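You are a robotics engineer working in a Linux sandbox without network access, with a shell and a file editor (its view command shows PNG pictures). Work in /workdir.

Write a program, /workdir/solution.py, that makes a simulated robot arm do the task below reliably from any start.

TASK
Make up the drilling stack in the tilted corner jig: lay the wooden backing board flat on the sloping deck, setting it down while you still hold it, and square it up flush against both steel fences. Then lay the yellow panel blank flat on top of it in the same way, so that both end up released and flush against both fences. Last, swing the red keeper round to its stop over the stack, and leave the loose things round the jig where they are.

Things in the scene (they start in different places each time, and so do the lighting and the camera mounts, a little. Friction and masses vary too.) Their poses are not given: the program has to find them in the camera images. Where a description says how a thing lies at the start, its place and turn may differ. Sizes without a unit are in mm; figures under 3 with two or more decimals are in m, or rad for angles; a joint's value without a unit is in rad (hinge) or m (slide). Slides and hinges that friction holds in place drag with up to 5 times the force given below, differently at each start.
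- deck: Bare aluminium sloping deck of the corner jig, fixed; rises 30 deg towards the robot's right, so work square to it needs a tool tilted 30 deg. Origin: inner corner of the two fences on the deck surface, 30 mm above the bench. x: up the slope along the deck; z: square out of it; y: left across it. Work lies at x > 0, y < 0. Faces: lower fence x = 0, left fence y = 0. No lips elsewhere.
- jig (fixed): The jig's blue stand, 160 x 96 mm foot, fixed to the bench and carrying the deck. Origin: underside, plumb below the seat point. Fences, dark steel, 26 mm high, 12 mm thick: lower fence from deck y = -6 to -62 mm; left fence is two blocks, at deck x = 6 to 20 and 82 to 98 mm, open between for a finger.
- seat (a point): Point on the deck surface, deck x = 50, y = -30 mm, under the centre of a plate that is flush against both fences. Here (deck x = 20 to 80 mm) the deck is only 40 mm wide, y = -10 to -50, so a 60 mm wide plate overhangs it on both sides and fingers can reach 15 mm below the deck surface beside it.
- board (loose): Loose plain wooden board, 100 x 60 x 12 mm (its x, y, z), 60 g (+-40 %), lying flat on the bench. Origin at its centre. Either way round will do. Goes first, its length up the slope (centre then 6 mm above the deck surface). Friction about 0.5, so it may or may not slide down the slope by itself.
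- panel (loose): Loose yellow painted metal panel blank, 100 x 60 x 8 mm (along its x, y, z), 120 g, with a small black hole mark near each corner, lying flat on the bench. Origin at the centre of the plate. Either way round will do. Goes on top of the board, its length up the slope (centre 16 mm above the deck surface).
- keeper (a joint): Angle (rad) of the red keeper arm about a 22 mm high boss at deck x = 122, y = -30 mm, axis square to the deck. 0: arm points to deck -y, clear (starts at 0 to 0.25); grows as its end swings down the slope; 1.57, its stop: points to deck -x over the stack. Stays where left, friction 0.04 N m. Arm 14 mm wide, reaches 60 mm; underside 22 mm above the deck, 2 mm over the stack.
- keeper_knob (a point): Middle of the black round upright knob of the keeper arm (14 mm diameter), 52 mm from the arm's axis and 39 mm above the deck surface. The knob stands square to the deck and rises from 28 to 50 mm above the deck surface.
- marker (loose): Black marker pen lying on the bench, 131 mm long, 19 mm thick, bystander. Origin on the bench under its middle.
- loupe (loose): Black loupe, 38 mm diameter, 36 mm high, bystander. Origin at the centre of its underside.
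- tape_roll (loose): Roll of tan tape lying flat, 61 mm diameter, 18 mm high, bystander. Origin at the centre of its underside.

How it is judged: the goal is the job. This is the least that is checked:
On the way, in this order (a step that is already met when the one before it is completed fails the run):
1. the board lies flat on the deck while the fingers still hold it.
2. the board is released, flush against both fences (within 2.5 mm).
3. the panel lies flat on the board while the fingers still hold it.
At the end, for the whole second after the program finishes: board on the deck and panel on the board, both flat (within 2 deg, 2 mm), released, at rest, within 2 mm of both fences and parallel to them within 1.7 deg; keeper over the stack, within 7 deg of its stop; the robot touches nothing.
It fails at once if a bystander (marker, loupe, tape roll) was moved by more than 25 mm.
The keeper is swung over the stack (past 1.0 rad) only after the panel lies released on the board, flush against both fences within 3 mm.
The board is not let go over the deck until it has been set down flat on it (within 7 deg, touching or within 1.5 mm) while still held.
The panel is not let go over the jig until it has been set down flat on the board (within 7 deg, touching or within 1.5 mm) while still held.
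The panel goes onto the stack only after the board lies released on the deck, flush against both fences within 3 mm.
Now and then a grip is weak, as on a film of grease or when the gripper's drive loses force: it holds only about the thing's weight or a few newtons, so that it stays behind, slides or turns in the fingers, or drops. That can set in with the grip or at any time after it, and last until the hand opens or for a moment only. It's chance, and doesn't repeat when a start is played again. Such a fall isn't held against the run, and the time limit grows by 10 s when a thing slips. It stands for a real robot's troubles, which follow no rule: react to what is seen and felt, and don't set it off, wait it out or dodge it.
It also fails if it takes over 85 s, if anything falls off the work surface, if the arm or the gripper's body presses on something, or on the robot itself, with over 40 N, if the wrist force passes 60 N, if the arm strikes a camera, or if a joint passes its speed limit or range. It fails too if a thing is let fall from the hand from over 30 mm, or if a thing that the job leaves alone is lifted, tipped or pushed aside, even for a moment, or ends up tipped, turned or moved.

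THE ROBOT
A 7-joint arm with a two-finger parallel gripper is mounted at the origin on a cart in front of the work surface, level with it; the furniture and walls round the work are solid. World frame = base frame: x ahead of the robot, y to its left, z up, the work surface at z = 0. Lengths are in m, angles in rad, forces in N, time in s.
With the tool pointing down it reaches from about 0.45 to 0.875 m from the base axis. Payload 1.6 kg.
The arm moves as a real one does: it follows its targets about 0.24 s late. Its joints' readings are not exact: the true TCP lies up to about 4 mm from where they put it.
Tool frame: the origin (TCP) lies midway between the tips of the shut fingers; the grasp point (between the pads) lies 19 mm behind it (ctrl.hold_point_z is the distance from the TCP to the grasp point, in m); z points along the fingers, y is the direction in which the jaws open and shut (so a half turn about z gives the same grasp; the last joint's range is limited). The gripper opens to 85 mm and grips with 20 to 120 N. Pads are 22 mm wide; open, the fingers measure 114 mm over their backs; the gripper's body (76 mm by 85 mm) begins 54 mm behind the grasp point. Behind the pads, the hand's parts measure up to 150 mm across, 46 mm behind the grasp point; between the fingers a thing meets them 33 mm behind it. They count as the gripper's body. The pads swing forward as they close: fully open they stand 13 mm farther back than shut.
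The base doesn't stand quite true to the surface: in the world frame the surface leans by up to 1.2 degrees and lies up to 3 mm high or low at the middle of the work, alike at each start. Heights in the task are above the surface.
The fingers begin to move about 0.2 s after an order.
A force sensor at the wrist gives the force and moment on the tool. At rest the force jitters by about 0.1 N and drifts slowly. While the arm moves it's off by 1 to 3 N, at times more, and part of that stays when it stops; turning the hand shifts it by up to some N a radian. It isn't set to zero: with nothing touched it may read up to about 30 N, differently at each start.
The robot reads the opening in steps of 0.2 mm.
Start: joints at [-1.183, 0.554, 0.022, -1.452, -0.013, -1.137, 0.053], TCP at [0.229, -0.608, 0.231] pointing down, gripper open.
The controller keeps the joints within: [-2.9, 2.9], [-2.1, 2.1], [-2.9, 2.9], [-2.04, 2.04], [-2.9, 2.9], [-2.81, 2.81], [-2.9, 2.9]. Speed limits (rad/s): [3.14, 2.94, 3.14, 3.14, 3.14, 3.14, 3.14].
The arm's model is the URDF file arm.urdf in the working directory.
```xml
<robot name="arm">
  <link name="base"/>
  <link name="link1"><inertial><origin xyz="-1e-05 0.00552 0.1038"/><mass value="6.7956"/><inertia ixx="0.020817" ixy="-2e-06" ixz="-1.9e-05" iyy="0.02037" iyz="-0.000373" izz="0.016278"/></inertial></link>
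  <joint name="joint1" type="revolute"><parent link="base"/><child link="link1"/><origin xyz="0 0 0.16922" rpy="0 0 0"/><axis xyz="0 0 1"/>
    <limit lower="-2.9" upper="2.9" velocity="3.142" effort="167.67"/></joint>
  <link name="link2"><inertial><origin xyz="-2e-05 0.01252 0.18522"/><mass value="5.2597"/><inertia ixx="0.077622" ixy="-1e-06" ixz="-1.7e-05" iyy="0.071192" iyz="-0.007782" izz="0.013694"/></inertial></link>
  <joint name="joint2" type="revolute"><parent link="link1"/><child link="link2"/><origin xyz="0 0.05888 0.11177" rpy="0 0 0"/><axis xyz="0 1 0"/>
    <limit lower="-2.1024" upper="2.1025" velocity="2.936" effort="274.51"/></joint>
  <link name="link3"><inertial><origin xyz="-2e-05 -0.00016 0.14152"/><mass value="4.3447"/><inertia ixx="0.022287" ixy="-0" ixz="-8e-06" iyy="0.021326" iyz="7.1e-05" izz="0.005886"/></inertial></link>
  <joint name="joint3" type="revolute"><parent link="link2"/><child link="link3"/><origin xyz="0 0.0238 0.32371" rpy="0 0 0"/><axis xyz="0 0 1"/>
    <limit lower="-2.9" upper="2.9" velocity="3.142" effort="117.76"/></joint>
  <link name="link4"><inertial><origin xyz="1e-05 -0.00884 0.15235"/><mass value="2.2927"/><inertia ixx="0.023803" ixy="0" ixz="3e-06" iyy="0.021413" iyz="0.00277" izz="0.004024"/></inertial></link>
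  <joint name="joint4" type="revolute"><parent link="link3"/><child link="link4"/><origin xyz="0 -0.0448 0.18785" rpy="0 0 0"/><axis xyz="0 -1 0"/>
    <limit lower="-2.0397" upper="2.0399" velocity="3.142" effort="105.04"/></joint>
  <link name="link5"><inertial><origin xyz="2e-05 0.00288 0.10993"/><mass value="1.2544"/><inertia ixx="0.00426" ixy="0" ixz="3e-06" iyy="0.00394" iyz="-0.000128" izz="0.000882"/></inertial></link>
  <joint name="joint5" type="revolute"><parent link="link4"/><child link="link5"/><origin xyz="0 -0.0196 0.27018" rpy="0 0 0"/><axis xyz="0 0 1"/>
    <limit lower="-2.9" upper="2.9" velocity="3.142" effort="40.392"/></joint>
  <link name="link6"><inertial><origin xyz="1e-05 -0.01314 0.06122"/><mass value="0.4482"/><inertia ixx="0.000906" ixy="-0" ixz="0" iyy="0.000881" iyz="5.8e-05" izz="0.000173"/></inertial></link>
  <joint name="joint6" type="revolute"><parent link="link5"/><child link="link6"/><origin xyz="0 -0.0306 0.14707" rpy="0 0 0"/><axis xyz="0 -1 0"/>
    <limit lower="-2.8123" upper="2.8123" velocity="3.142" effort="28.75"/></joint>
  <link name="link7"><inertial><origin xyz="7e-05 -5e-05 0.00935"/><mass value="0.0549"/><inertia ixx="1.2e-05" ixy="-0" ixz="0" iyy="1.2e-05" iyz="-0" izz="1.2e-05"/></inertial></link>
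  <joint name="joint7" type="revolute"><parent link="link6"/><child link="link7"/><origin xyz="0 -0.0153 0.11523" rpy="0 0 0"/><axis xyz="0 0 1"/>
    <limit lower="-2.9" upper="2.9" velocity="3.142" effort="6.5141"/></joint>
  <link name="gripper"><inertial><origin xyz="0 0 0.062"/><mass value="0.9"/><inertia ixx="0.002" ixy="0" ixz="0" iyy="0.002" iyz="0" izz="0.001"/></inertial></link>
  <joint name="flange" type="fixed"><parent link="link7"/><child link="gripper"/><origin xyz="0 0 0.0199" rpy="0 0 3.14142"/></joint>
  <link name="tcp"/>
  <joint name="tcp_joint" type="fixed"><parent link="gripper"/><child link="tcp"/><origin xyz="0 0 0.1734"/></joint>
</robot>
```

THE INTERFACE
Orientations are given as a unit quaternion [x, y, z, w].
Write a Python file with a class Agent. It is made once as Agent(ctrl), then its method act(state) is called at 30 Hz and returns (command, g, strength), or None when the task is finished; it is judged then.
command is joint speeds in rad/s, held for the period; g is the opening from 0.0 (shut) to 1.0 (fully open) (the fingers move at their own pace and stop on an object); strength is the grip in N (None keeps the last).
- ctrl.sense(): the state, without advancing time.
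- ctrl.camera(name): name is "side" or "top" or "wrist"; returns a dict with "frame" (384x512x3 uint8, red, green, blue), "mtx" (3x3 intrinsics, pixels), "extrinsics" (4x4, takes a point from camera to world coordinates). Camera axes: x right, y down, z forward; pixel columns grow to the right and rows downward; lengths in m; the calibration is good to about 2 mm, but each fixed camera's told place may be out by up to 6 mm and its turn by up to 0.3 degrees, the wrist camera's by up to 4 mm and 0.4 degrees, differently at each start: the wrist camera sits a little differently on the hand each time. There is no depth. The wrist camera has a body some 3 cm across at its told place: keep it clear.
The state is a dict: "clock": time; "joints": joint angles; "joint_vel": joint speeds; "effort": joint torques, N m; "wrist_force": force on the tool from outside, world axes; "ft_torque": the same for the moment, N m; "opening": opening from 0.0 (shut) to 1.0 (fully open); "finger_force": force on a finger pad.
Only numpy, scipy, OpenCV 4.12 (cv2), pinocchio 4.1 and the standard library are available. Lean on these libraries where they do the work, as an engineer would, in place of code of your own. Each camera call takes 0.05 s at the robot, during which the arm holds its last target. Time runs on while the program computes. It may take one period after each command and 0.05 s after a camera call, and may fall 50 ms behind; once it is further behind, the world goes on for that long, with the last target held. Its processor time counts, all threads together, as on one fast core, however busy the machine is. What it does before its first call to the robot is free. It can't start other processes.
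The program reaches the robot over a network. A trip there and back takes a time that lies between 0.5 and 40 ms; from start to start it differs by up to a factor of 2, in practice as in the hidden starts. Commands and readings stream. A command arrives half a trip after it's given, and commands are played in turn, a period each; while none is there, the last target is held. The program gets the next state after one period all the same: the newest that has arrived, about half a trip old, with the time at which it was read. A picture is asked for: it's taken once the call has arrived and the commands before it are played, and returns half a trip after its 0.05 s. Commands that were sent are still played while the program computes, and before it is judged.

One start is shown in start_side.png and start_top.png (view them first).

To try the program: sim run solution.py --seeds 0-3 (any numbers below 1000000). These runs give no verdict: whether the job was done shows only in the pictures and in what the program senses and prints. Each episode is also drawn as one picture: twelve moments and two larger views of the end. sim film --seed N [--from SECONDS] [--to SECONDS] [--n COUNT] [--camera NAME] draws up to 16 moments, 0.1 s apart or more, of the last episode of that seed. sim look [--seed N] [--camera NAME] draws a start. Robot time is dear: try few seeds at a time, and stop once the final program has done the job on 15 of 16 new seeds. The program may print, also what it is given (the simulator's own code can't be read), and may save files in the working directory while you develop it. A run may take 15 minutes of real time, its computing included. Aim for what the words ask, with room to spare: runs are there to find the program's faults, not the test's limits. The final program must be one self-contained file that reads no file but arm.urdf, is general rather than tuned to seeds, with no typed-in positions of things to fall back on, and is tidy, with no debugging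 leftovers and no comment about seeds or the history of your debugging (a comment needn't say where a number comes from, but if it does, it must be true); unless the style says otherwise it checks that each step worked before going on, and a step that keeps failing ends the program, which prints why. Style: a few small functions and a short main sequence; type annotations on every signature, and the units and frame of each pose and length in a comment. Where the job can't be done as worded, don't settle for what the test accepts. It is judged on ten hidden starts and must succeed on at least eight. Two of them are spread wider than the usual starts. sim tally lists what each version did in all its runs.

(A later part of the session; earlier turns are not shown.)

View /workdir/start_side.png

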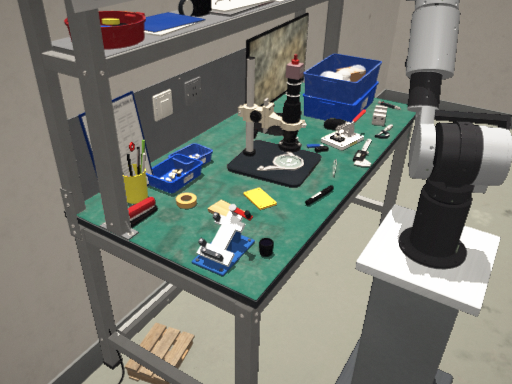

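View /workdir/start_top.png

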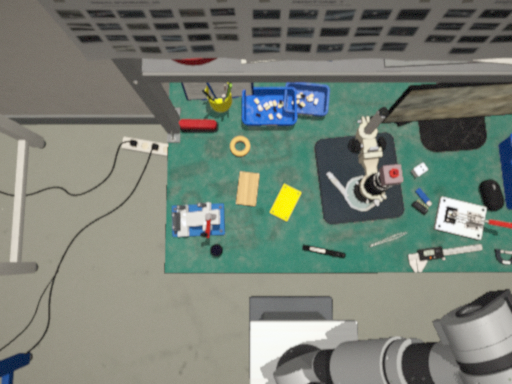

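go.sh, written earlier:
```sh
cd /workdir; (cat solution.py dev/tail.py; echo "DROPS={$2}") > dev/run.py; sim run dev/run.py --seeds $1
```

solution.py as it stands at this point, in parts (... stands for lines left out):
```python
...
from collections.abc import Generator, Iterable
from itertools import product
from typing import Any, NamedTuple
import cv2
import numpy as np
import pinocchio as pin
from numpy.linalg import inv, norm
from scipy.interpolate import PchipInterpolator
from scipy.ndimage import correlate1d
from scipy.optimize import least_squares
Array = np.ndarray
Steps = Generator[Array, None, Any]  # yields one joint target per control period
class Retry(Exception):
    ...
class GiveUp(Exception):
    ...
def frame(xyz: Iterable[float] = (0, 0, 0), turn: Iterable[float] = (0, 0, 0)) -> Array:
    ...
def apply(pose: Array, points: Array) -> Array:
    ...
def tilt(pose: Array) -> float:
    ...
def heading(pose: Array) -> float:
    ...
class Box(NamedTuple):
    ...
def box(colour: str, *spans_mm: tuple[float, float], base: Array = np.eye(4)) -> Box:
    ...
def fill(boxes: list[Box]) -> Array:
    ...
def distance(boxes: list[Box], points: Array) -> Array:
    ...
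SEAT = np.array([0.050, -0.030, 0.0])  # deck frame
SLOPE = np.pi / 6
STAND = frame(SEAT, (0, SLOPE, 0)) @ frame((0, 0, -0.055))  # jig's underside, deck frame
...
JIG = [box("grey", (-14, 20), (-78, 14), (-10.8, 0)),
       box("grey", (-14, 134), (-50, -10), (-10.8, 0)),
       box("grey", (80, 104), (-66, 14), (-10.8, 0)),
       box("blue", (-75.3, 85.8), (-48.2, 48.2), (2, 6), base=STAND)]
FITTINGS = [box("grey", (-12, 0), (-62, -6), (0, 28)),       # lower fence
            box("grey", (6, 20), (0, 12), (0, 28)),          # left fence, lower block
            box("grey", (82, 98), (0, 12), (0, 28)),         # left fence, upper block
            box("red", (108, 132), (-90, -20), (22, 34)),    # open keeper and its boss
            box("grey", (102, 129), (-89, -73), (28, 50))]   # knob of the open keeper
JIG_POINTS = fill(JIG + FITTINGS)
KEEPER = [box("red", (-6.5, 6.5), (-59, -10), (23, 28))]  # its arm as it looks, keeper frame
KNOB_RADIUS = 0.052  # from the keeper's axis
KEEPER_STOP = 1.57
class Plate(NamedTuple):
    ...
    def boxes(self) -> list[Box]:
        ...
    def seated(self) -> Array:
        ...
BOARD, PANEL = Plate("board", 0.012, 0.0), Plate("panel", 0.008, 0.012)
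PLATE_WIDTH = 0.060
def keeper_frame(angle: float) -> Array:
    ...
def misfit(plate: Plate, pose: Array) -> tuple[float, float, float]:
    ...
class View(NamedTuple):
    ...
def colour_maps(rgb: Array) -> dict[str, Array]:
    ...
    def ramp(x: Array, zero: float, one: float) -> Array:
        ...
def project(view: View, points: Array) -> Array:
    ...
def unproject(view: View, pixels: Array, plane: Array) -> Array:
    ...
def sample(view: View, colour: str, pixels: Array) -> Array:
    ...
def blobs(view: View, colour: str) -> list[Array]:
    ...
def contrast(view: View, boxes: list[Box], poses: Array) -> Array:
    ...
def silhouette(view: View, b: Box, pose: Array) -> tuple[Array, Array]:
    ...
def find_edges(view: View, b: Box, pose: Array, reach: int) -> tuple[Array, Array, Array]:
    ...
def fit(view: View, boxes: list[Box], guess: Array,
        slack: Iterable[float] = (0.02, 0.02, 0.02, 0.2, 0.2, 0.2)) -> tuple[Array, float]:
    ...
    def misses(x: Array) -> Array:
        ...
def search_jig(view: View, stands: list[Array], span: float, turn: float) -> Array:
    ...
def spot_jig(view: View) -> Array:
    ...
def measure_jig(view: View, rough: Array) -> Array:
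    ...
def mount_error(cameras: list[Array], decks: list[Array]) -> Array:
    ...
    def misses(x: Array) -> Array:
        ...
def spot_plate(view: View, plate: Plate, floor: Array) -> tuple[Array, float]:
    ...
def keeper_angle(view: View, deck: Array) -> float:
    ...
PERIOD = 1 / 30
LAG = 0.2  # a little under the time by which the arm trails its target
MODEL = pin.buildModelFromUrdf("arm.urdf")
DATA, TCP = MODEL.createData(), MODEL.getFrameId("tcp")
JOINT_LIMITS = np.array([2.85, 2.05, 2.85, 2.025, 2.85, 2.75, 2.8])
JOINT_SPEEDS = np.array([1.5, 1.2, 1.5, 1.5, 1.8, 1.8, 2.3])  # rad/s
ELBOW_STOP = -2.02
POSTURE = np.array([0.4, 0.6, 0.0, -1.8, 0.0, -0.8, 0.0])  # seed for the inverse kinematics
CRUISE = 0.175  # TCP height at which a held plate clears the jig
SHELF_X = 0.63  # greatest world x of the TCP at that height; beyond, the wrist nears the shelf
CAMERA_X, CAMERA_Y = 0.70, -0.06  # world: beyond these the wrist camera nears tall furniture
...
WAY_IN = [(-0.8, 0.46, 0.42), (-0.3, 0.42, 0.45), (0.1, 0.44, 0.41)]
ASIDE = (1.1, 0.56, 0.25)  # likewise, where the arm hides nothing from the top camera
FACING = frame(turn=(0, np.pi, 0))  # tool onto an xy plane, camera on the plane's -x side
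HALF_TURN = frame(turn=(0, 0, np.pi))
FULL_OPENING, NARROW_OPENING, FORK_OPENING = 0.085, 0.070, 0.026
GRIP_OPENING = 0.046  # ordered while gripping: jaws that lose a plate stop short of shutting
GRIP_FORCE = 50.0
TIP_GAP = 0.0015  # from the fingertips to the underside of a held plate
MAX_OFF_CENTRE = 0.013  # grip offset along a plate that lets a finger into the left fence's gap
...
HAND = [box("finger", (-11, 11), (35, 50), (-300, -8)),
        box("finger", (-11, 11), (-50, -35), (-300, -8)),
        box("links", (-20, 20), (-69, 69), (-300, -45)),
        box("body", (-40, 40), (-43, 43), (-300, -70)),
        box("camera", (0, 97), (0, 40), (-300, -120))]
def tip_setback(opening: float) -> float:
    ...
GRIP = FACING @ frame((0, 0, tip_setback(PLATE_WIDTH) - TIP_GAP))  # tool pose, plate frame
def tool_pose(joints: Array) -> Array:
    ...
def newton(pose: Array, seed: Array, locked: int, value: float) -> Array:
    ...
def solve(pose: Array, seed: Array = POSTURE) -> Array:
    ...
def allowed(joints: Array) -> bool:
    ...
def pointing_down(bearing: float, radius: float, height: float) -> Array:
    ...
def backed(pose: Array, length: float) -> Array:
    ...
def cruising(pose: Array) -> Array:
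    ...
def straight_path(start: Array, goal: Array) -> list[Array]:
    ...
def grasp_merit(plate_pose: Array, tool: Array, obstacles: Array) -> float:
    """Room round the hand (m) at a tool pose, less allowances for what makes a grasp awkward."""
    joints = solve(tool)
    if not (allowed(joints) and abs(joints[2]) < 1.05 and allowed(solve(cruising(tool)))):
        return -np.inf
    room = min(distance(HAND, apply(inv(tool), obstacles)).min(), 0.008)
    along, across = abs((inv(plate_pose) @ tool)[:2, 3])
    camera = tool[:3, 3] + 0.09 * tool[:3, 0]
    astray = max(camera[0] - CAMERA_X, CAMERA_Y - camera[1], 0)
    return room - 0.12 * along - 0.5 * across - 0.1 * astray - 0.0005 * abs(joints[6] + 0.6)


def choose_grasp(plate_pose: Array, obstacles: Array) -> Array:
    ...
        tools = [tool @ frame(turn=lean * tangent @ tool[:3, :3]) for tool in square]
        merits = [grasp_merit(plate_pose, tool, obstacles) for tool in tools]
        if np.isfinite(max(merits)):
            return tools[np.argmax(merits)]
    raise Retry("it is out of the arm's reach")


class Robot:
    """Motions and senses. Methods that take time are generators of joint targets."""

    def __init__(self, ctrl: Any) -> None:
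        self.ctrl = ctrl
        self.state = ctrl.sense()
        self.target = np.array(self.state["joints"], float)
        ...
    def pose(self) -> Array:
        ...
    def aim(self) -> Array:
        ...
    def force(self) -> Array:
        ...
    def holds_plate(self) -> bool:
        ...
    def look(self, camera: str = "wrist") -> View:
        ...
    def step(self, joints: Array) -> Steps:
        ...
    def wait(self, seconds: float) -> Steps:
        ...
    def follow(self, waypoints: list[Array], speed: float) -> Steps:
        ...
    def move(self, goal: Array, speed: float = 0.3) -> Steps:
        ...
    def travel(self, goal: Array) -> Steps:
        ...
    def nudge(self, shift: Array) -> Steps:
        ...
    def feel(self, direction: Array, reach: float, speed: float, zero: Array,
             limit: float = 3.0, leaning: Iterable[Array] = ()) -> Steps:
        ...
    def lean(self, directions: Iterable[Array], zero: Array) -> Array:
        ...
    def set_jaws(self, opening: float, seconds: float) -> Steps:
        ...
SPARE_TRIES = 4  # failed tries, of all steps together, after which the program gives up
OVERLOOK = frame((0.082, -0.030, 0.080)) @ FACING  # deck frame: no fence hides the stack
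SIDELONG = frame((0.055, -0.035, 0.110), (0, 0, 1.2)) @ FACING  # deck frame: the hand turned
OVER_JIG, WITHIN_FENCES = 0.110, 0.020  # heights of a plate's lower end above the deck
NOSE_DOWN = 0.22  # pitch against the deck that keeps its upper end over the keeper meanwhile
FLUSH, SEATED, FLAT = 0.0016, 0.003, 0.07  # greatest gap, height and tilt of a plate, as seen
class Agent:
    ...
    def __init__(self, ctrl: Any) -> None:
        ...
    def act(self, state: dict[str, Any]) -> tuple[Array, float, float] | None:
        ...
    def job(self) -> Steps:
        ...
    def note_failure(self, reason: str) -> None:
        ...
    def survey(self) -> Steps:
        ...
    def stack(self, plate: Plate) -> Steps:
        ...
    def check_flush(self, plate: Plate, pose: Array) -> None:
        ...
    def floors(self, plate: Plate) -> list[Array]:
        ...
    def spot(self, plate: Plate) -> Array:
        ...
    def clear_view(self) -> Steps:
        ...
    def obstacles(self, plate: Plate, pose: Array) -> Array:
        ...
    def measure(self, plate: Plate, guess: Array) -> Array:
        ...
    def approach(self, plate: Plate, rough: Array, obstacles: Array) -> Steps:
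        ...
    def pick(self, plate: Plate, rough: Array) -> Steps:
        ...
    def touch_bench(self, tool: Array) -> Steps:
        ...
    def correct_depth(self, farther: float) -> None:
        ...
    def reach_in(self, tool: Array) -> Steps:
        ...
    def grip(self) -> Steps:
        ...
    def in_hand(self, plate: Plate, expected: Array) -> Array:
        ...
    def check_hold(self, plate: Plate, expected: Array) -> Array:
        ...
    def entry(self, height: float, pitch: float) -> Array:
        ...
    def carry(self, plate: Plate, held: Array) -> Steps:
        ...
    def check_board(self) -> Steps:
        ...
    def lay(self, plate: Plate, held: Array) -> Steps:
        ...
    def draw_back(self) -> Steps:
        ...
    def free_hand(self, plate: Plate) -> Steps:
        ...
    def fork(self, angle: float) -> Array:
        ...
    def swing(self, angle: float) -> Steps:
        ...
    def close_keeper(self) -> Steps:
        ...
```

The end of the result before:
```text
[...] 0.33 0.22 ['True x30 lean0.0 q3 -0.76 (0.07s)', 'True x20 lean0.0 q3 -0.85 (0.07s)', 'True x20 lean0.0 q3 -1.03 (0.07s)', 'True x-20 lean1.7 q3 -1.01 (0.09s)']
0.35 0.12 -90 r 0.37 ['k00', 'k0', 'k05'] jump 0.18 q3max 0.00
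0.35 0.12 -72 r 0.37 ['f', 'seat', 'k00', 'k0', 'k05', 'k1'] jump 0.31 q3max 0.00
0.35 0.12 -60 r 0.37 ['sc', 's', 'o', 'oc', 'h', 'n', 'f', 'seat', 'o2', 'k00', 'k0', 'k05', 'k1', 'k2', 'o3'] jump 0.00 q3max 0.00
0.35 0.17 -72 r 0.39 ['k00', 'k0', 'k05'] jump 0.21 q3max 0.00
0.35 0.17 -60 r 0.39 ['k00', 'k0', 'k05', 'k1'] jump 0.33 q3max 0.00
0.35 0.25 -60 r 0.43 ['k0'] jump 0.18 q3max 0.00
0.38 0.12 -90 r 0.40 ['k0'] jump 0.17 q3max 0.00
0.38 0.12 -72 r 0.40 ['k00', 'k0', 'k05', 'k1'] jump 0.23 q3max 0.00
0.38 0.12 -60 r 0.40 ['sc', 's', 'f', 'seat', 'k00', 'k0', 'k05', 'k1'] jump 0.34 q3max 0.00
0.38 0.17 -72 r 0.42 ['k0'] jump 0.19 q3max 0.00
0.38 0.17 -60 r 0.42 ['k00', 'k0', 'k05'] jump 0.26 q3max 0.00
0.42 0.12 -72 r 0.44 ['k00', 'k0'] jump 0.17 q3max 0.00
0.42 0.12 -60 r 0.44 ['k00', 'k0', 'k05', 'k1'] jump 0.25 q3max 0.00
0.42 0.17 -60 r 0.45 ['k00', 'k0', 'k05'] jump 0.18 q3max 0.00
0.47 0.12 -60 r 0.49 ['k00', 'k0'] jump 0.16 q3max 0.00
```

```bash
cd /workdir; python3 - <<'E'
exec(open('dev/ed.py').read())
a=s.index("    along, across = abs(");b=s.index("class Robot:")
s=s[:a]+'''    local = inv(plate_pose) @ tool @ inv(GRIP)
    along, across = abs(local[:2, 3])
    camera = tool[:3, 3] + 0.09 * tool[:3, 0]
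    astray = max(camera[0] - CAMERA_X, CAMERA_Y - camera[1], 0)
    return (room - 0.12 * along - 0.008 * (along > MAX_OFF_CENTRE) - 0.5 * across
            - 0.12 * tilt(local) - 0.1 * astray - 0.0005 * abs(joints[6] + 0.6))


def choose_grasp(plate_pose: Array, obstacles: Array) -> Array:
    """Tool pose for gripping a plate near its middle, clear of the obstacles (world points).

    Close to the base, where a square grasp is out of reach, the hand leans outwards a little.
    """
    offsets = product((0, -0.005, 0.005, -0.01, 0.01, -0.025, 0.025), (0, -0.002, 0.002))
    square = [plate_pose @ frame((x, y, 0)) @ turn @ GRIP
              for (x, y), turn in product(offsets, (np.eye(4), HALF_TURN))]
    tangent = np.cross((0, 0, 1), plate_pose[:3, 3]) / norm(plate_pose[:2, 3])
    tools = [tool @ frame(turn=lean * tangent @ tool[:3, :3])
             for tool, lean in product(square, (0, 0.03, 0.06))]
    merits = [grasp_merit(plate_pose, tool, obstacles) for tool in tools]
    if max(merits) == -np.inf:
        raise Retry("it is out of the arm's reach")
    return tools[np.argmax(merits)]


'''+s[b:]
save()
E
OMP_NUM_THREADS=1 python3 dev/t2.py | tail -8; rm data/r_022*; sh dev/go.sh 30-31;  sh dev/go.sh 27;  sh dev/go.sh 15
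```

```text
0.39 0 ['True x10 lean1.7 q3 -1.01 (0.13s)', 'True x-0 lean3.4 q3 -1.04 (0.13s)', 'True x-0 lean3.4 q3 -1.04 (0.13s)', 'True x0 lean3.4 q3 -1.04 (0.11s)']
0.4 0 ['True x10 lean0.0 q3 -0.98 (0.13s)', 'True x10 lean0.0 q3 -1.02 (0.15s)', 'True x-0 lean1.7 q3 -1.01 (0.16s)', 'True x-10 lean0.0 q3 -1.03 (0.11s)']
0.41 0 ['True x0 lean0.0 q3 -0.98 (0.14s)', 'True x-0 lean0.0 q3 -0.98 (0.18s)', 'True x-0 lean0.0 q3 -0.98 (0.20s)', 'True x0 lean0.0 q3 -0.98 (0.12s)']
0.42 0 ['True x0 lean0.0 q3 -0.79 (0.14s)', 'True x-0 lean0.0 q3 -0.79 (0.19s)', 'True x-0 lean0.0 q3 -0.79 (0.20s)', 'True x0 lean0.0 q3 -0.79 (0.13s)']
0.37 0.15 ['True x10 lean0.0 q3 -1.02 (0.12s)', 'True x10 lean0.0 q3 -1.02 (0.16s)', 'True x0 lean1.7 q3 -1.03 (0.15s)', 'True x0 lean1.7 q3 -1.03 (0.11s)']
0.7 0.15 ['True x0 lean0.0 q3 0.00 (0.08s)', 'True x0 lean0.0 q3 0.00 (0.15s)', 'True x0 lean0.0 q3 0.00 (0.15s)', 'True x0 lean0.0 q3 0.00 (0.15s)']
0.7 -0.02 ['True x0 lean0.0 q3 0.00 (0.08s)', 'True x0 lean0.0 q3 0.00 (0.15s)', 'True x0 lean0.0 q3 0.00 (0.15s)', 'True x-0 lean0.0 q3 0.00 (0.15s)']
0.33 0.22 ['True x-5 lean3.4 q3 -1.01 (0.13s)', 'True x-5 lean3.4 q3 -1.00 (0.12s)', 'True x-10 lean3.4 q3 -1.01 (0.14s)', 'True x-10 lean1.7 q3 -1.01 (0.13s)']
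seed 30: ran (45.78 s, 0.5 s of it while the program computed)
  peaks (forces smoothed over 0.04 s; joint_speed as a share of its limit): {'wrist_N': 17.28, 'joint_speed': 0.63}
  printed:
    Done: both plates are stacked flush and the keeper is at its stop.
    data/r_441_255
      5.1 keeper 0.232
      5.1 survey (([441.88, 253.83,   0.8 ,   0.36,  -0.47, -83.45]), ([-0.65, -4.52, -1.47, -0.54,  0.38,  0.17]), 'keeper 0.23')
     21.9 GAP check_flush board 0.20 h 0.66 tilt 0.58 yaw 0.12 share 0.97
     38.3 GAP check_flush panel 0.05 h 0.27 tilt 0.77 yaw 0.01 share 1.00
     38.3 keeper 0.231
     44.3 keeper 1.579
     44.3 GAP check_flush panel 0.10 h 0.37 tilt 0.39 yaw -0.00 share 0.95
seed 31: ran (46.48 s, 0.61 s of it while the program computed)
  peaks (forces smoothed over 0.04 s; joint_speed as a share of its limit): {'wrist_N': 16.81, 'joint_speed': 0.63}
  printed:
    Done: both plates are stacked flush and the keeper is at its stop.
    data/r_465_147
      5.2 keeper 0.140
      5.2 survey (([465.49, 146.67,   1.61,   0.31,  -0.5 , -87.1 ]), ([-1.65, -0.04, -0.01, -0.34, -0.27, -0.07]), 'keeper 0.14')
     22.8 GAP check_flush board 0.16 h 0.24 tilt 0.64 yaw 0.09 share 0.98
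     38.7 GAP check_flush panel 0.17 h 0.10 tilt 0.70 yaw 0.08 share 0.99
     38.7 keeper 0.139
     45.0 keeper 1.577
     45.0 GAP check_flush panel 0.12 h 0.05 tilt 0.48 yaw 0.08 share 0.96
seed 30 drawn, picture: /workdir/pics/film_13_30.png
seed 31 drawn, picture: /workdir/pics/film_13_31.png
2 run
seed 27: ran (48.32 s, 0.57 s of it while the program computed)
  peaks (forces smoothed over 0.04 s; joint_speed as a share of its limit): {'wrist_N': 21.76, 'joint_speed': 0.64}
  printed:
    Done: both plates are stacked flush and the keeper is at its stop.
    data/r_591_160
      5.3 keeper 0.078
      5.3 survey (([591.13, 158.98,   1.38,   0.44,  -0.31, -90.97]), ([-2.22, -1.5 , -0.46, -0.28, -0.05,  0.02]), 'keeper 0.08')
     23.1 GAP check_flush board 0.13 h 0.58 tilt 0.70 yaw 0.09 share 1.00
     40.4 GAP check_flush panel 0.18 h 0.18 tilt 0.34 yaw -0.10 share 1.00
     40.4 keeper 0.076
     46.9 keeper 1.577
     46.9 GAP check_flush panel 0.24 h 0.50 tilt 1.02 yaw -0.09 share 0.95
seed 27 drawn, picture: /workdir/pics/film_14_27.png
1 run
seed 15: ran (59.97 s, 0.77 s of it while the program computed)
  peaks (forces smoothed over 0.04 s; joint_speed as a share of its limit): {'wrist_N': 19.27, 'joint_speed': 0.63}
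  printed:
    Trying again: board: the fingers got no firm grip on it.
    Done: both plates are stacked flush and the keeper is at its stop.
    data/r_584_311
      5.2 keeper 0.232
      5.2 survey (([584.34, 312.18,   6.05,  -0.08,  -0.55, -99.13]), ([ 4.01, -1.65, -0.51, -0.3 ,  0.2 ,  0.03]), 'keeper 0.23')
     14.2 note_failure FAIL board: the fingers got no firm grip on it
     34.4 GAP check_flush board 0.32 h 0.94 tilt 0.68 yaw 0.09 share 0.95
     43.7 GAP check_board board 0.52 h 0.00 tilt 0.00 yaw -0.12 share 0.51
     52.3 GAP check_flush panel 0.37 h 0.90 tilt 1.15 yaw 0.06 share 1.00
     52.3 keeper 0.231
     58.5 keeper 1.573
     58.5 GAP check_flush panel 0.28 h 0.64 tilt 0.26 yaw 0.08 share 0.95
seed 15 drawn, picture: /workdir/pics/film_15_15.png
1 run
```

```bash
cd /workdir; grep -v "fit " data/r_584_311.txt | head -24; python3 - <<'E'
import pickle
L=pickle.load(open('data/r_584_311.pkl','rb'))
for l in L['log']:
    if 10<l['clock']<14.3 and round(l['clock']*30)%2==0:print('%.2f g%.0f %.1f F%.1f'%(l['clock'],l['g']*1e3,l['opening']*85,l['finger_force']),l['wrist_force'].round(1))
E
for f in 441_255 465_147 591_160; do grep -E "feel|grip|depth" data/r_$f.txt; done
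```

View /workdir/pics/film_15_15.png

View /workdir/pics/film_13_31.png

```text
  5.2 keeper 0.232
  5.2 survey (([584.34, 312.18,   6.05,  -0.08,  -0.55, -99.13]), ([ 4.01, -1.65, -0.51, -0.3 ,  0.2 ,  0.03]), 'keeper 0.23')
  7.8 measure ('board', ([-5.52, -5.53, -2.84,  0.18,  0.06, -0.62]), '0.99')
 11.0 feel (True, 'F', ([ 7.87, -1.66, 14.89]), 'tcp', ([ 195.89, -160.46, -161.15]))
 11.0 correct_depth 0.2
 14.2 note_failure FAIL board: the fingers got no firm grip on it
 19.2 measure ('board', ([-5.31, -5.36, -2.86,  0.59,  0.15, -0.37]), '0.99')
 21.9 feel (True, 'F', ([ 7.36, -2.03, 13.06]), 'tcp', ([ 196.27, -159.58, -161.11]))
 21.9 correct_depth -0.0
 22.7 grip 58.3 mm 54 N
 23.1 in_hand (([-1.14,  0.72,  1.86,  0.  , -0.76,  0.33]), '0.70', 'vs seat', ([ 161.56, -128.  , -134.81,  -16.27,   26.41,  -59.22]))
 25.4 in_hand (([-1.15,  0.47,  1.21,  0.  , -0.19,  0.02]), '0.69', 'vs seat', ([ 67.63, -11.81, 110.08,  -0.3 ,  -9.17,  -4.69]))
 27.2 in_hand (([-0.99,  0.49,  1.35,  0.  , -0.88,  0.22]), '0.71', 'vs seat', ([ 2.78, -4.5 , 20.37,  0.03, -0.98,  0.28]))
 28.3 feel (False, 'F', ([-0.26,  0.13, -0.3 ]), 'tcp', ([ 54.41, -34.57,   3.13]))
 29.5 feel (True, 'F', ([ 0.65, -1.08,  5.09]), 'tcp', ([ 54.48, -34.2 ,  -5.52]))
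 30.9 feel (True, 'F', ([ 5.57, -1.19,  6.97]), 'tcp', ([ 50.97, -32.44,  -5.47]))
 32.1 feel (True, 'F', ([ 6.62, -7.74,  4.29]), 'tcp', ([ 50.96, -30.35,  -5.3 ]))
 32.5 in_hand (([ 4.2 ,  0.37,  1.2 ,  0.  ,  0.44, -0.1 ]), '0.63', 'vs seat', ([ 5.14,  0.04,  0.21, -0.2 ,  0.2 , -0.13]))
 32.5 gap lay board 5.21 h 0.21 tilt 0.29 yaw -0.13 share 0.63
 34.4 measure ('board', ([ 0.18, -0.24, -0.94, -0.14, -0.67,  0.09]), '0.92')
 34.4 GAP check_flush board 0.32 h 0.94 tilt 0.68 yaw 0.09 share 0.95
 37.0 measure ('panel', ([-6.47, -3.21, -2.48,  0.16,  0.04,  0.06]), '1.00')
 39.7 feel (True, 'F', ([ 3.96, -1.57,  9.61]), 'tcp', ([ 234.57,   70.4 , -183.7 ]))
 39.7 correct_depth 0.8
10.06 g70 70.0 F0.0 [-3.1 -1.7  2.6]
10.12 g70 70.0 F0.0 [-3.9 -1.8  2.7]
10.19 g70 70.0 F0.0 [-3.6 -1.8  2.8]
10.26 g70 70.0 F0.0 [-3.4 -1.7  3. ]
10.32 g70 70.0 F0.0 [-3.7 -1.6  2.8]
10.39 g70 70.0 F0.0 [-3.8 -1.5  2.7]
10.46 g70 70.0 F0.0 [-3.5 -1.8  2.7]
10.53 g70 70.0 F0.0 [-3.6 -1.7  2.7]
10.59 g70 70.0 F0.0 [-3.4 -1.6  2.8]
10.66 g70 70.0 F0.0 [-3.6 -1.6  2.5]
10.72 g70 70.0 F0.0 [-3.3 -1.9  2.4]
10.79 g70 70.0 F0.0 [-3.4 -1.8  2.5]
10.86 g70 70.0 F0.0 [-3.4 -1.8  2.3]
10.93 g70 70.0 F0.0 [-3.4 -1.9  2.6]
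10.99 g70 70.0 F6.5 [-4.3 -0.9 15.4]
11.06 g70 70.0 F8.7 [-5.4 -1.4 19.8]
11.12 g70 70.0 F9.7 [-6.2 -1.4 21.9]
11.19 g46 70.0 F9.4 [-5.8 -1.6 21.4]
11.26 g46 70.0 F0.2 [-4.  -1.   2.9]
11.32 g46 70.0 F0.0 [-3.6 -2.1  2.6]
11.39 g46 68.6 F0.0 [-3.4 -2.2  2.3]
11.46 g46 59.5 F15.2 [-8.5 14.9 30. ]
11.53 g46 58.3 F53.6 [-2.4 -1.3  1.8]
11.59 g46 58.3 F53.6 [-3.5 -2.   2. ]
11.66 g46 58.3 F53.6 [-3.5 -2.1  1.9]
11.72 g46 58.3 F53.6 [-3.4 -2.   1.9]
11.79 g46 59.1 F27.9 [-3.3 -2.1  1.9]
11.86 g70 59.1 F25.8 [-3.4 -1.9  1.8]
11.93 g70 59.1 F25.5 [-3.5 -2.   1.7]
11.99 g70 59.1 F25.5 [-3.6 -2.2  2. ]
12.06 g70 60.5 F0.0 [-3.5 -2.   2.7]
12.12 g70 69.2 F0.0 [-3.4 -2.2  2.7]
12.19 g70 70.0 F0.0 [-3.3 -2.1  2.6]
12.26 g70 70.0 F0.0 [-3.4 -2.   2.7]
12.32 g70 70.0 F0.0 [-3.5 -2.   2.7]
12.39 g70 70.0 F0.0 [-3.4 -1.9  2.7]
12.46 g70 70.0 F0.0 [-3.5 -2.1  2.6]
12.53 g70 70.0 F0.0 [-3.6 -2.   2.6]
12.59 g46 70.0 F0.0 [-3.5 -2.   2.8]
12.66 g46 70.0 F0.0 [-3.4 -2.   2.8]
12.72 g46 70.0 F0.0 [-3.3 -2.1  2.6]
12.79 g46 64.1 F0.0 [-3.4 -2.   2.5]
12.86 g46 58.5 F49.1 [-6.3  2.8 20. ]
12.93 g46 58.3 F53.7 [-3.3 -1.9  2.1]
12.99 g46 58.3 F53.7 [-3.6 -2.1  2.2]
13.06 g46 58.3 F53.7 [-3.6 -2.   2.4]
13.12 g46 59.1 F20.0 [-3.6 -1.9  2.6]
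13.19 g46 59.3 F16.3 [-3.6 -2.1  2.3]
13.26 g70 59.3 F15.9 [-3.6 -2.   2.1]
13.32 g70 59.3 F15.9 [-3.5 -2.   2.1]
13.39 g70 59.3 F15.9 [-3.6 -2.   2.1]
13.46 g70 65.1 F0.0 [-3.4 -2.1  2.9]
13.53 g70 70.0 F0.0 [-3.5 -2.   2.8]
13.59 g70 70.0 F0.0 [-3.5 -1.9  2.7]
13.66 g70 70.0 F0.0 [-3.5 -2.   2.6]
13.72 g70 70.0 F0.0 [-3.4 -2.   2.9]
13.79 g70 70.0 F0.0 [-3.6 -1.8  2.6]
13.86 g70 70.0 F0.0 [-3.5 -2.1  2.9]
13.93 g70 70.0 F0.0 [-3.5 -1.9  2.8]
13.99 g70 70.0 F0.0 [-3.5 -2.   2.6]
14.06 g70 70.0 F0.0 [-3.6 -1.9  2.7]
14.12 g70 70.0 F0.0 [-3.4 -1.8  1.4]
14.19 g70 70.0 F0.0 [-3.8 -2.2  1.8]
14.26 g70 70.0 F0.0 [-3.4 -2.5  2.6]
 10.0 feel (True, 'F', ([ 7.91, -2.35, 13.33]), 'tcp', ([ 154.09,  -12.5 , -130.82]))
 10.0 correct_depth -3.3
 10.8 grip 58.3 mm 54 N
 15.9 feel (False, 'F', ([ 0.06, -0.01, -0.25]), 'tcp', ([ 53.78, -33.75,   3.64]))
 17.1 feel (True, 'F', ([ 1.35, -0.66,  4.61]), 'tcp', ([ 53.69, -33.6 ,  -4.99]))
 18.2 feel (True, 'F', ([5.75, 1.36, 5.35]), 'tcp', ([ 50.79, -32.69,  -4.97]))
 19.5 feel (True, 'F', ([ 5.17, -8.24,  5.1 ]), 'tcp', ([ 50.8 , -29.7 ,  -4.75]))
 26.9 feel (True, 'F', ([ 3.55, -1.26,  8.58]), 'tcp', ([ 128.14,  191.79, -119.  ]))
 26.9 correct_depth 0.3
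 27.7 grip 58.1 mm 54 N
 32.3 feel (False, 'F', ([ 0.15, -0.01,  0.45]), 'tcp', ([ 53.32, -33.78,  15.03]))
 33.6 feel (True, 'F', ([ 1.07, -1.09,  7.07]), 'tcp', ([ 53.59, -33.59,   7.09]))
 34.7 feel (True, 'F', ([6.44, 2.19, 3.18]), 'tcp', ([ 50.63, -33.17,   7.26]))
 36.0 feel (True, 'F', ([ 4.53, -7.96,  4.85]), 'tcp', ([ 50.66, -29.72,   7.58]))
 43.0 feel (True, 'F', ([-2.81, -7.32,  4.48]), 'tcp', ([ 70.12, -23.24,  34.91]))
 10.7 feel (True, 'F', ([ 4.83, -1.9 ,  9.35]), 'tcp', ([ 57.7 , 116.46, -75.89]))
 10.7 correct_depth -1.6
 11.5 grip 58.3 mm 54 N
 16.6 feel (False, 'F', ([ 0.21, -0.17,  0.16]), 'tcp', ([ 55.66, -34.07,   3.53]))
 17.7 feel (True, 'F', ([ 0.53, -1.84,  7.31]), 'tcp', ([ 55.64, -33.93,  -4.98]))
 19.1 feel (True, 'F', ([6.4 , 0.42, 1.05]), 'tcp', ([ 50.91, -34.33,  -4.79]))
 20.4 feel (True, 'F', ([ 4.1 , -8.29,  5.33]), 'tcp', ([ 50.9 , -29.81,  -4.78]))
 27.5 feel (True, 'F', ([ 6.95, -0.84, 13.48]), 'tcp', ([ 149.89,  -41.13, -131.26]))
 27.5 correct_depth 0.0
 28.3 grip 58.1 mm 54 N
 32.6 feel (False, 'F', ([ 0.25, -0.28,  0.18]), 'tcp', ([ 55.4 , -33.97,  14.78]))
 33.7 feel (True, 'F', ([ 0.71, -2.08,  7.53]), 'tcp', ([ 55.63, -33.65,   7.21]))
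 35.1 feel (True, 'F', ([6.54, 0.65, 2.43]), 'tcp', ([ 50.94, -34.08,   7.62]))
 36.4 feel (True, 'F', ([ 4.11, -8.06,  4.36]), 'tcp', ([ 50.94, -29.91,   7.77]))
 43.6 feel (True, 'F', ([-1.9 , -6.47,  6.18]), 'tcp', ([ 69.36, -23.33,  35.16]))
 10.5 feel (True, 'F', ([ 8.03, -1.7 , 15.82]), 'tcp', ([ 117.02, -185.34, -108.52]))
 10.5 correct_depth -3.3
 11.3 grip 58.3 mm 54 N
 16.7 feel (False, 'F', ([ 0.15, -0.06,  0.62]), 'tcp', ([ 62.67, -33.42,   5.83]))
 18.0 feel (True, 'F', ([ 0.27, -0.88,  6.67]), 'tcp', ([ 62.58, -33.2 ,  -3.4 ]))
 19.4 feel (True, 'F', ([6.28, 1.01, 2.75]), 'tcp', ([ 57.89, -33.35,  -3.2 ]))
 20.8 feel (True, 'F', ([ 5.95, -7.72,  4.15]), 'tcp', ([ 57.93, -29.56,  -2.99]))
 28.5 feel (True, 'F', ([ 8.69, -2.66, 16.56]), 'tcp', ([  12.96, -236.43,  -50.99]))
 28.5 correct_depth -0.3
 29.3 grip 58.1 mm 54 N
 34.1 feel (False, 'F', ([ 0.28, -0.03,  0.37]), 'tcp', ([ 55.07, -33.5 ,  14.74]))
 35.3 feel (True, 'F', ([ 0.49, -0.49,  4.53]), 'tcp', ([ 55.58, -33.11,   6.78]))
 36.7 feel (True, 'F', ([6.41, 1.44, 4.25]), 'tcp', ([ 51.24, -33.17,   6.61]))
 38.1 feel (True, 'F', ([ 6.27, -8.36,  5.09]), 'tcp', ([ 51.24, -29.44,   6.74]))
 45.5 feel (True, 'F', ([-1.1 , -7.06,  5.83]), 'tcp', ([ 70.01, -22.96,  34.94]))
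```

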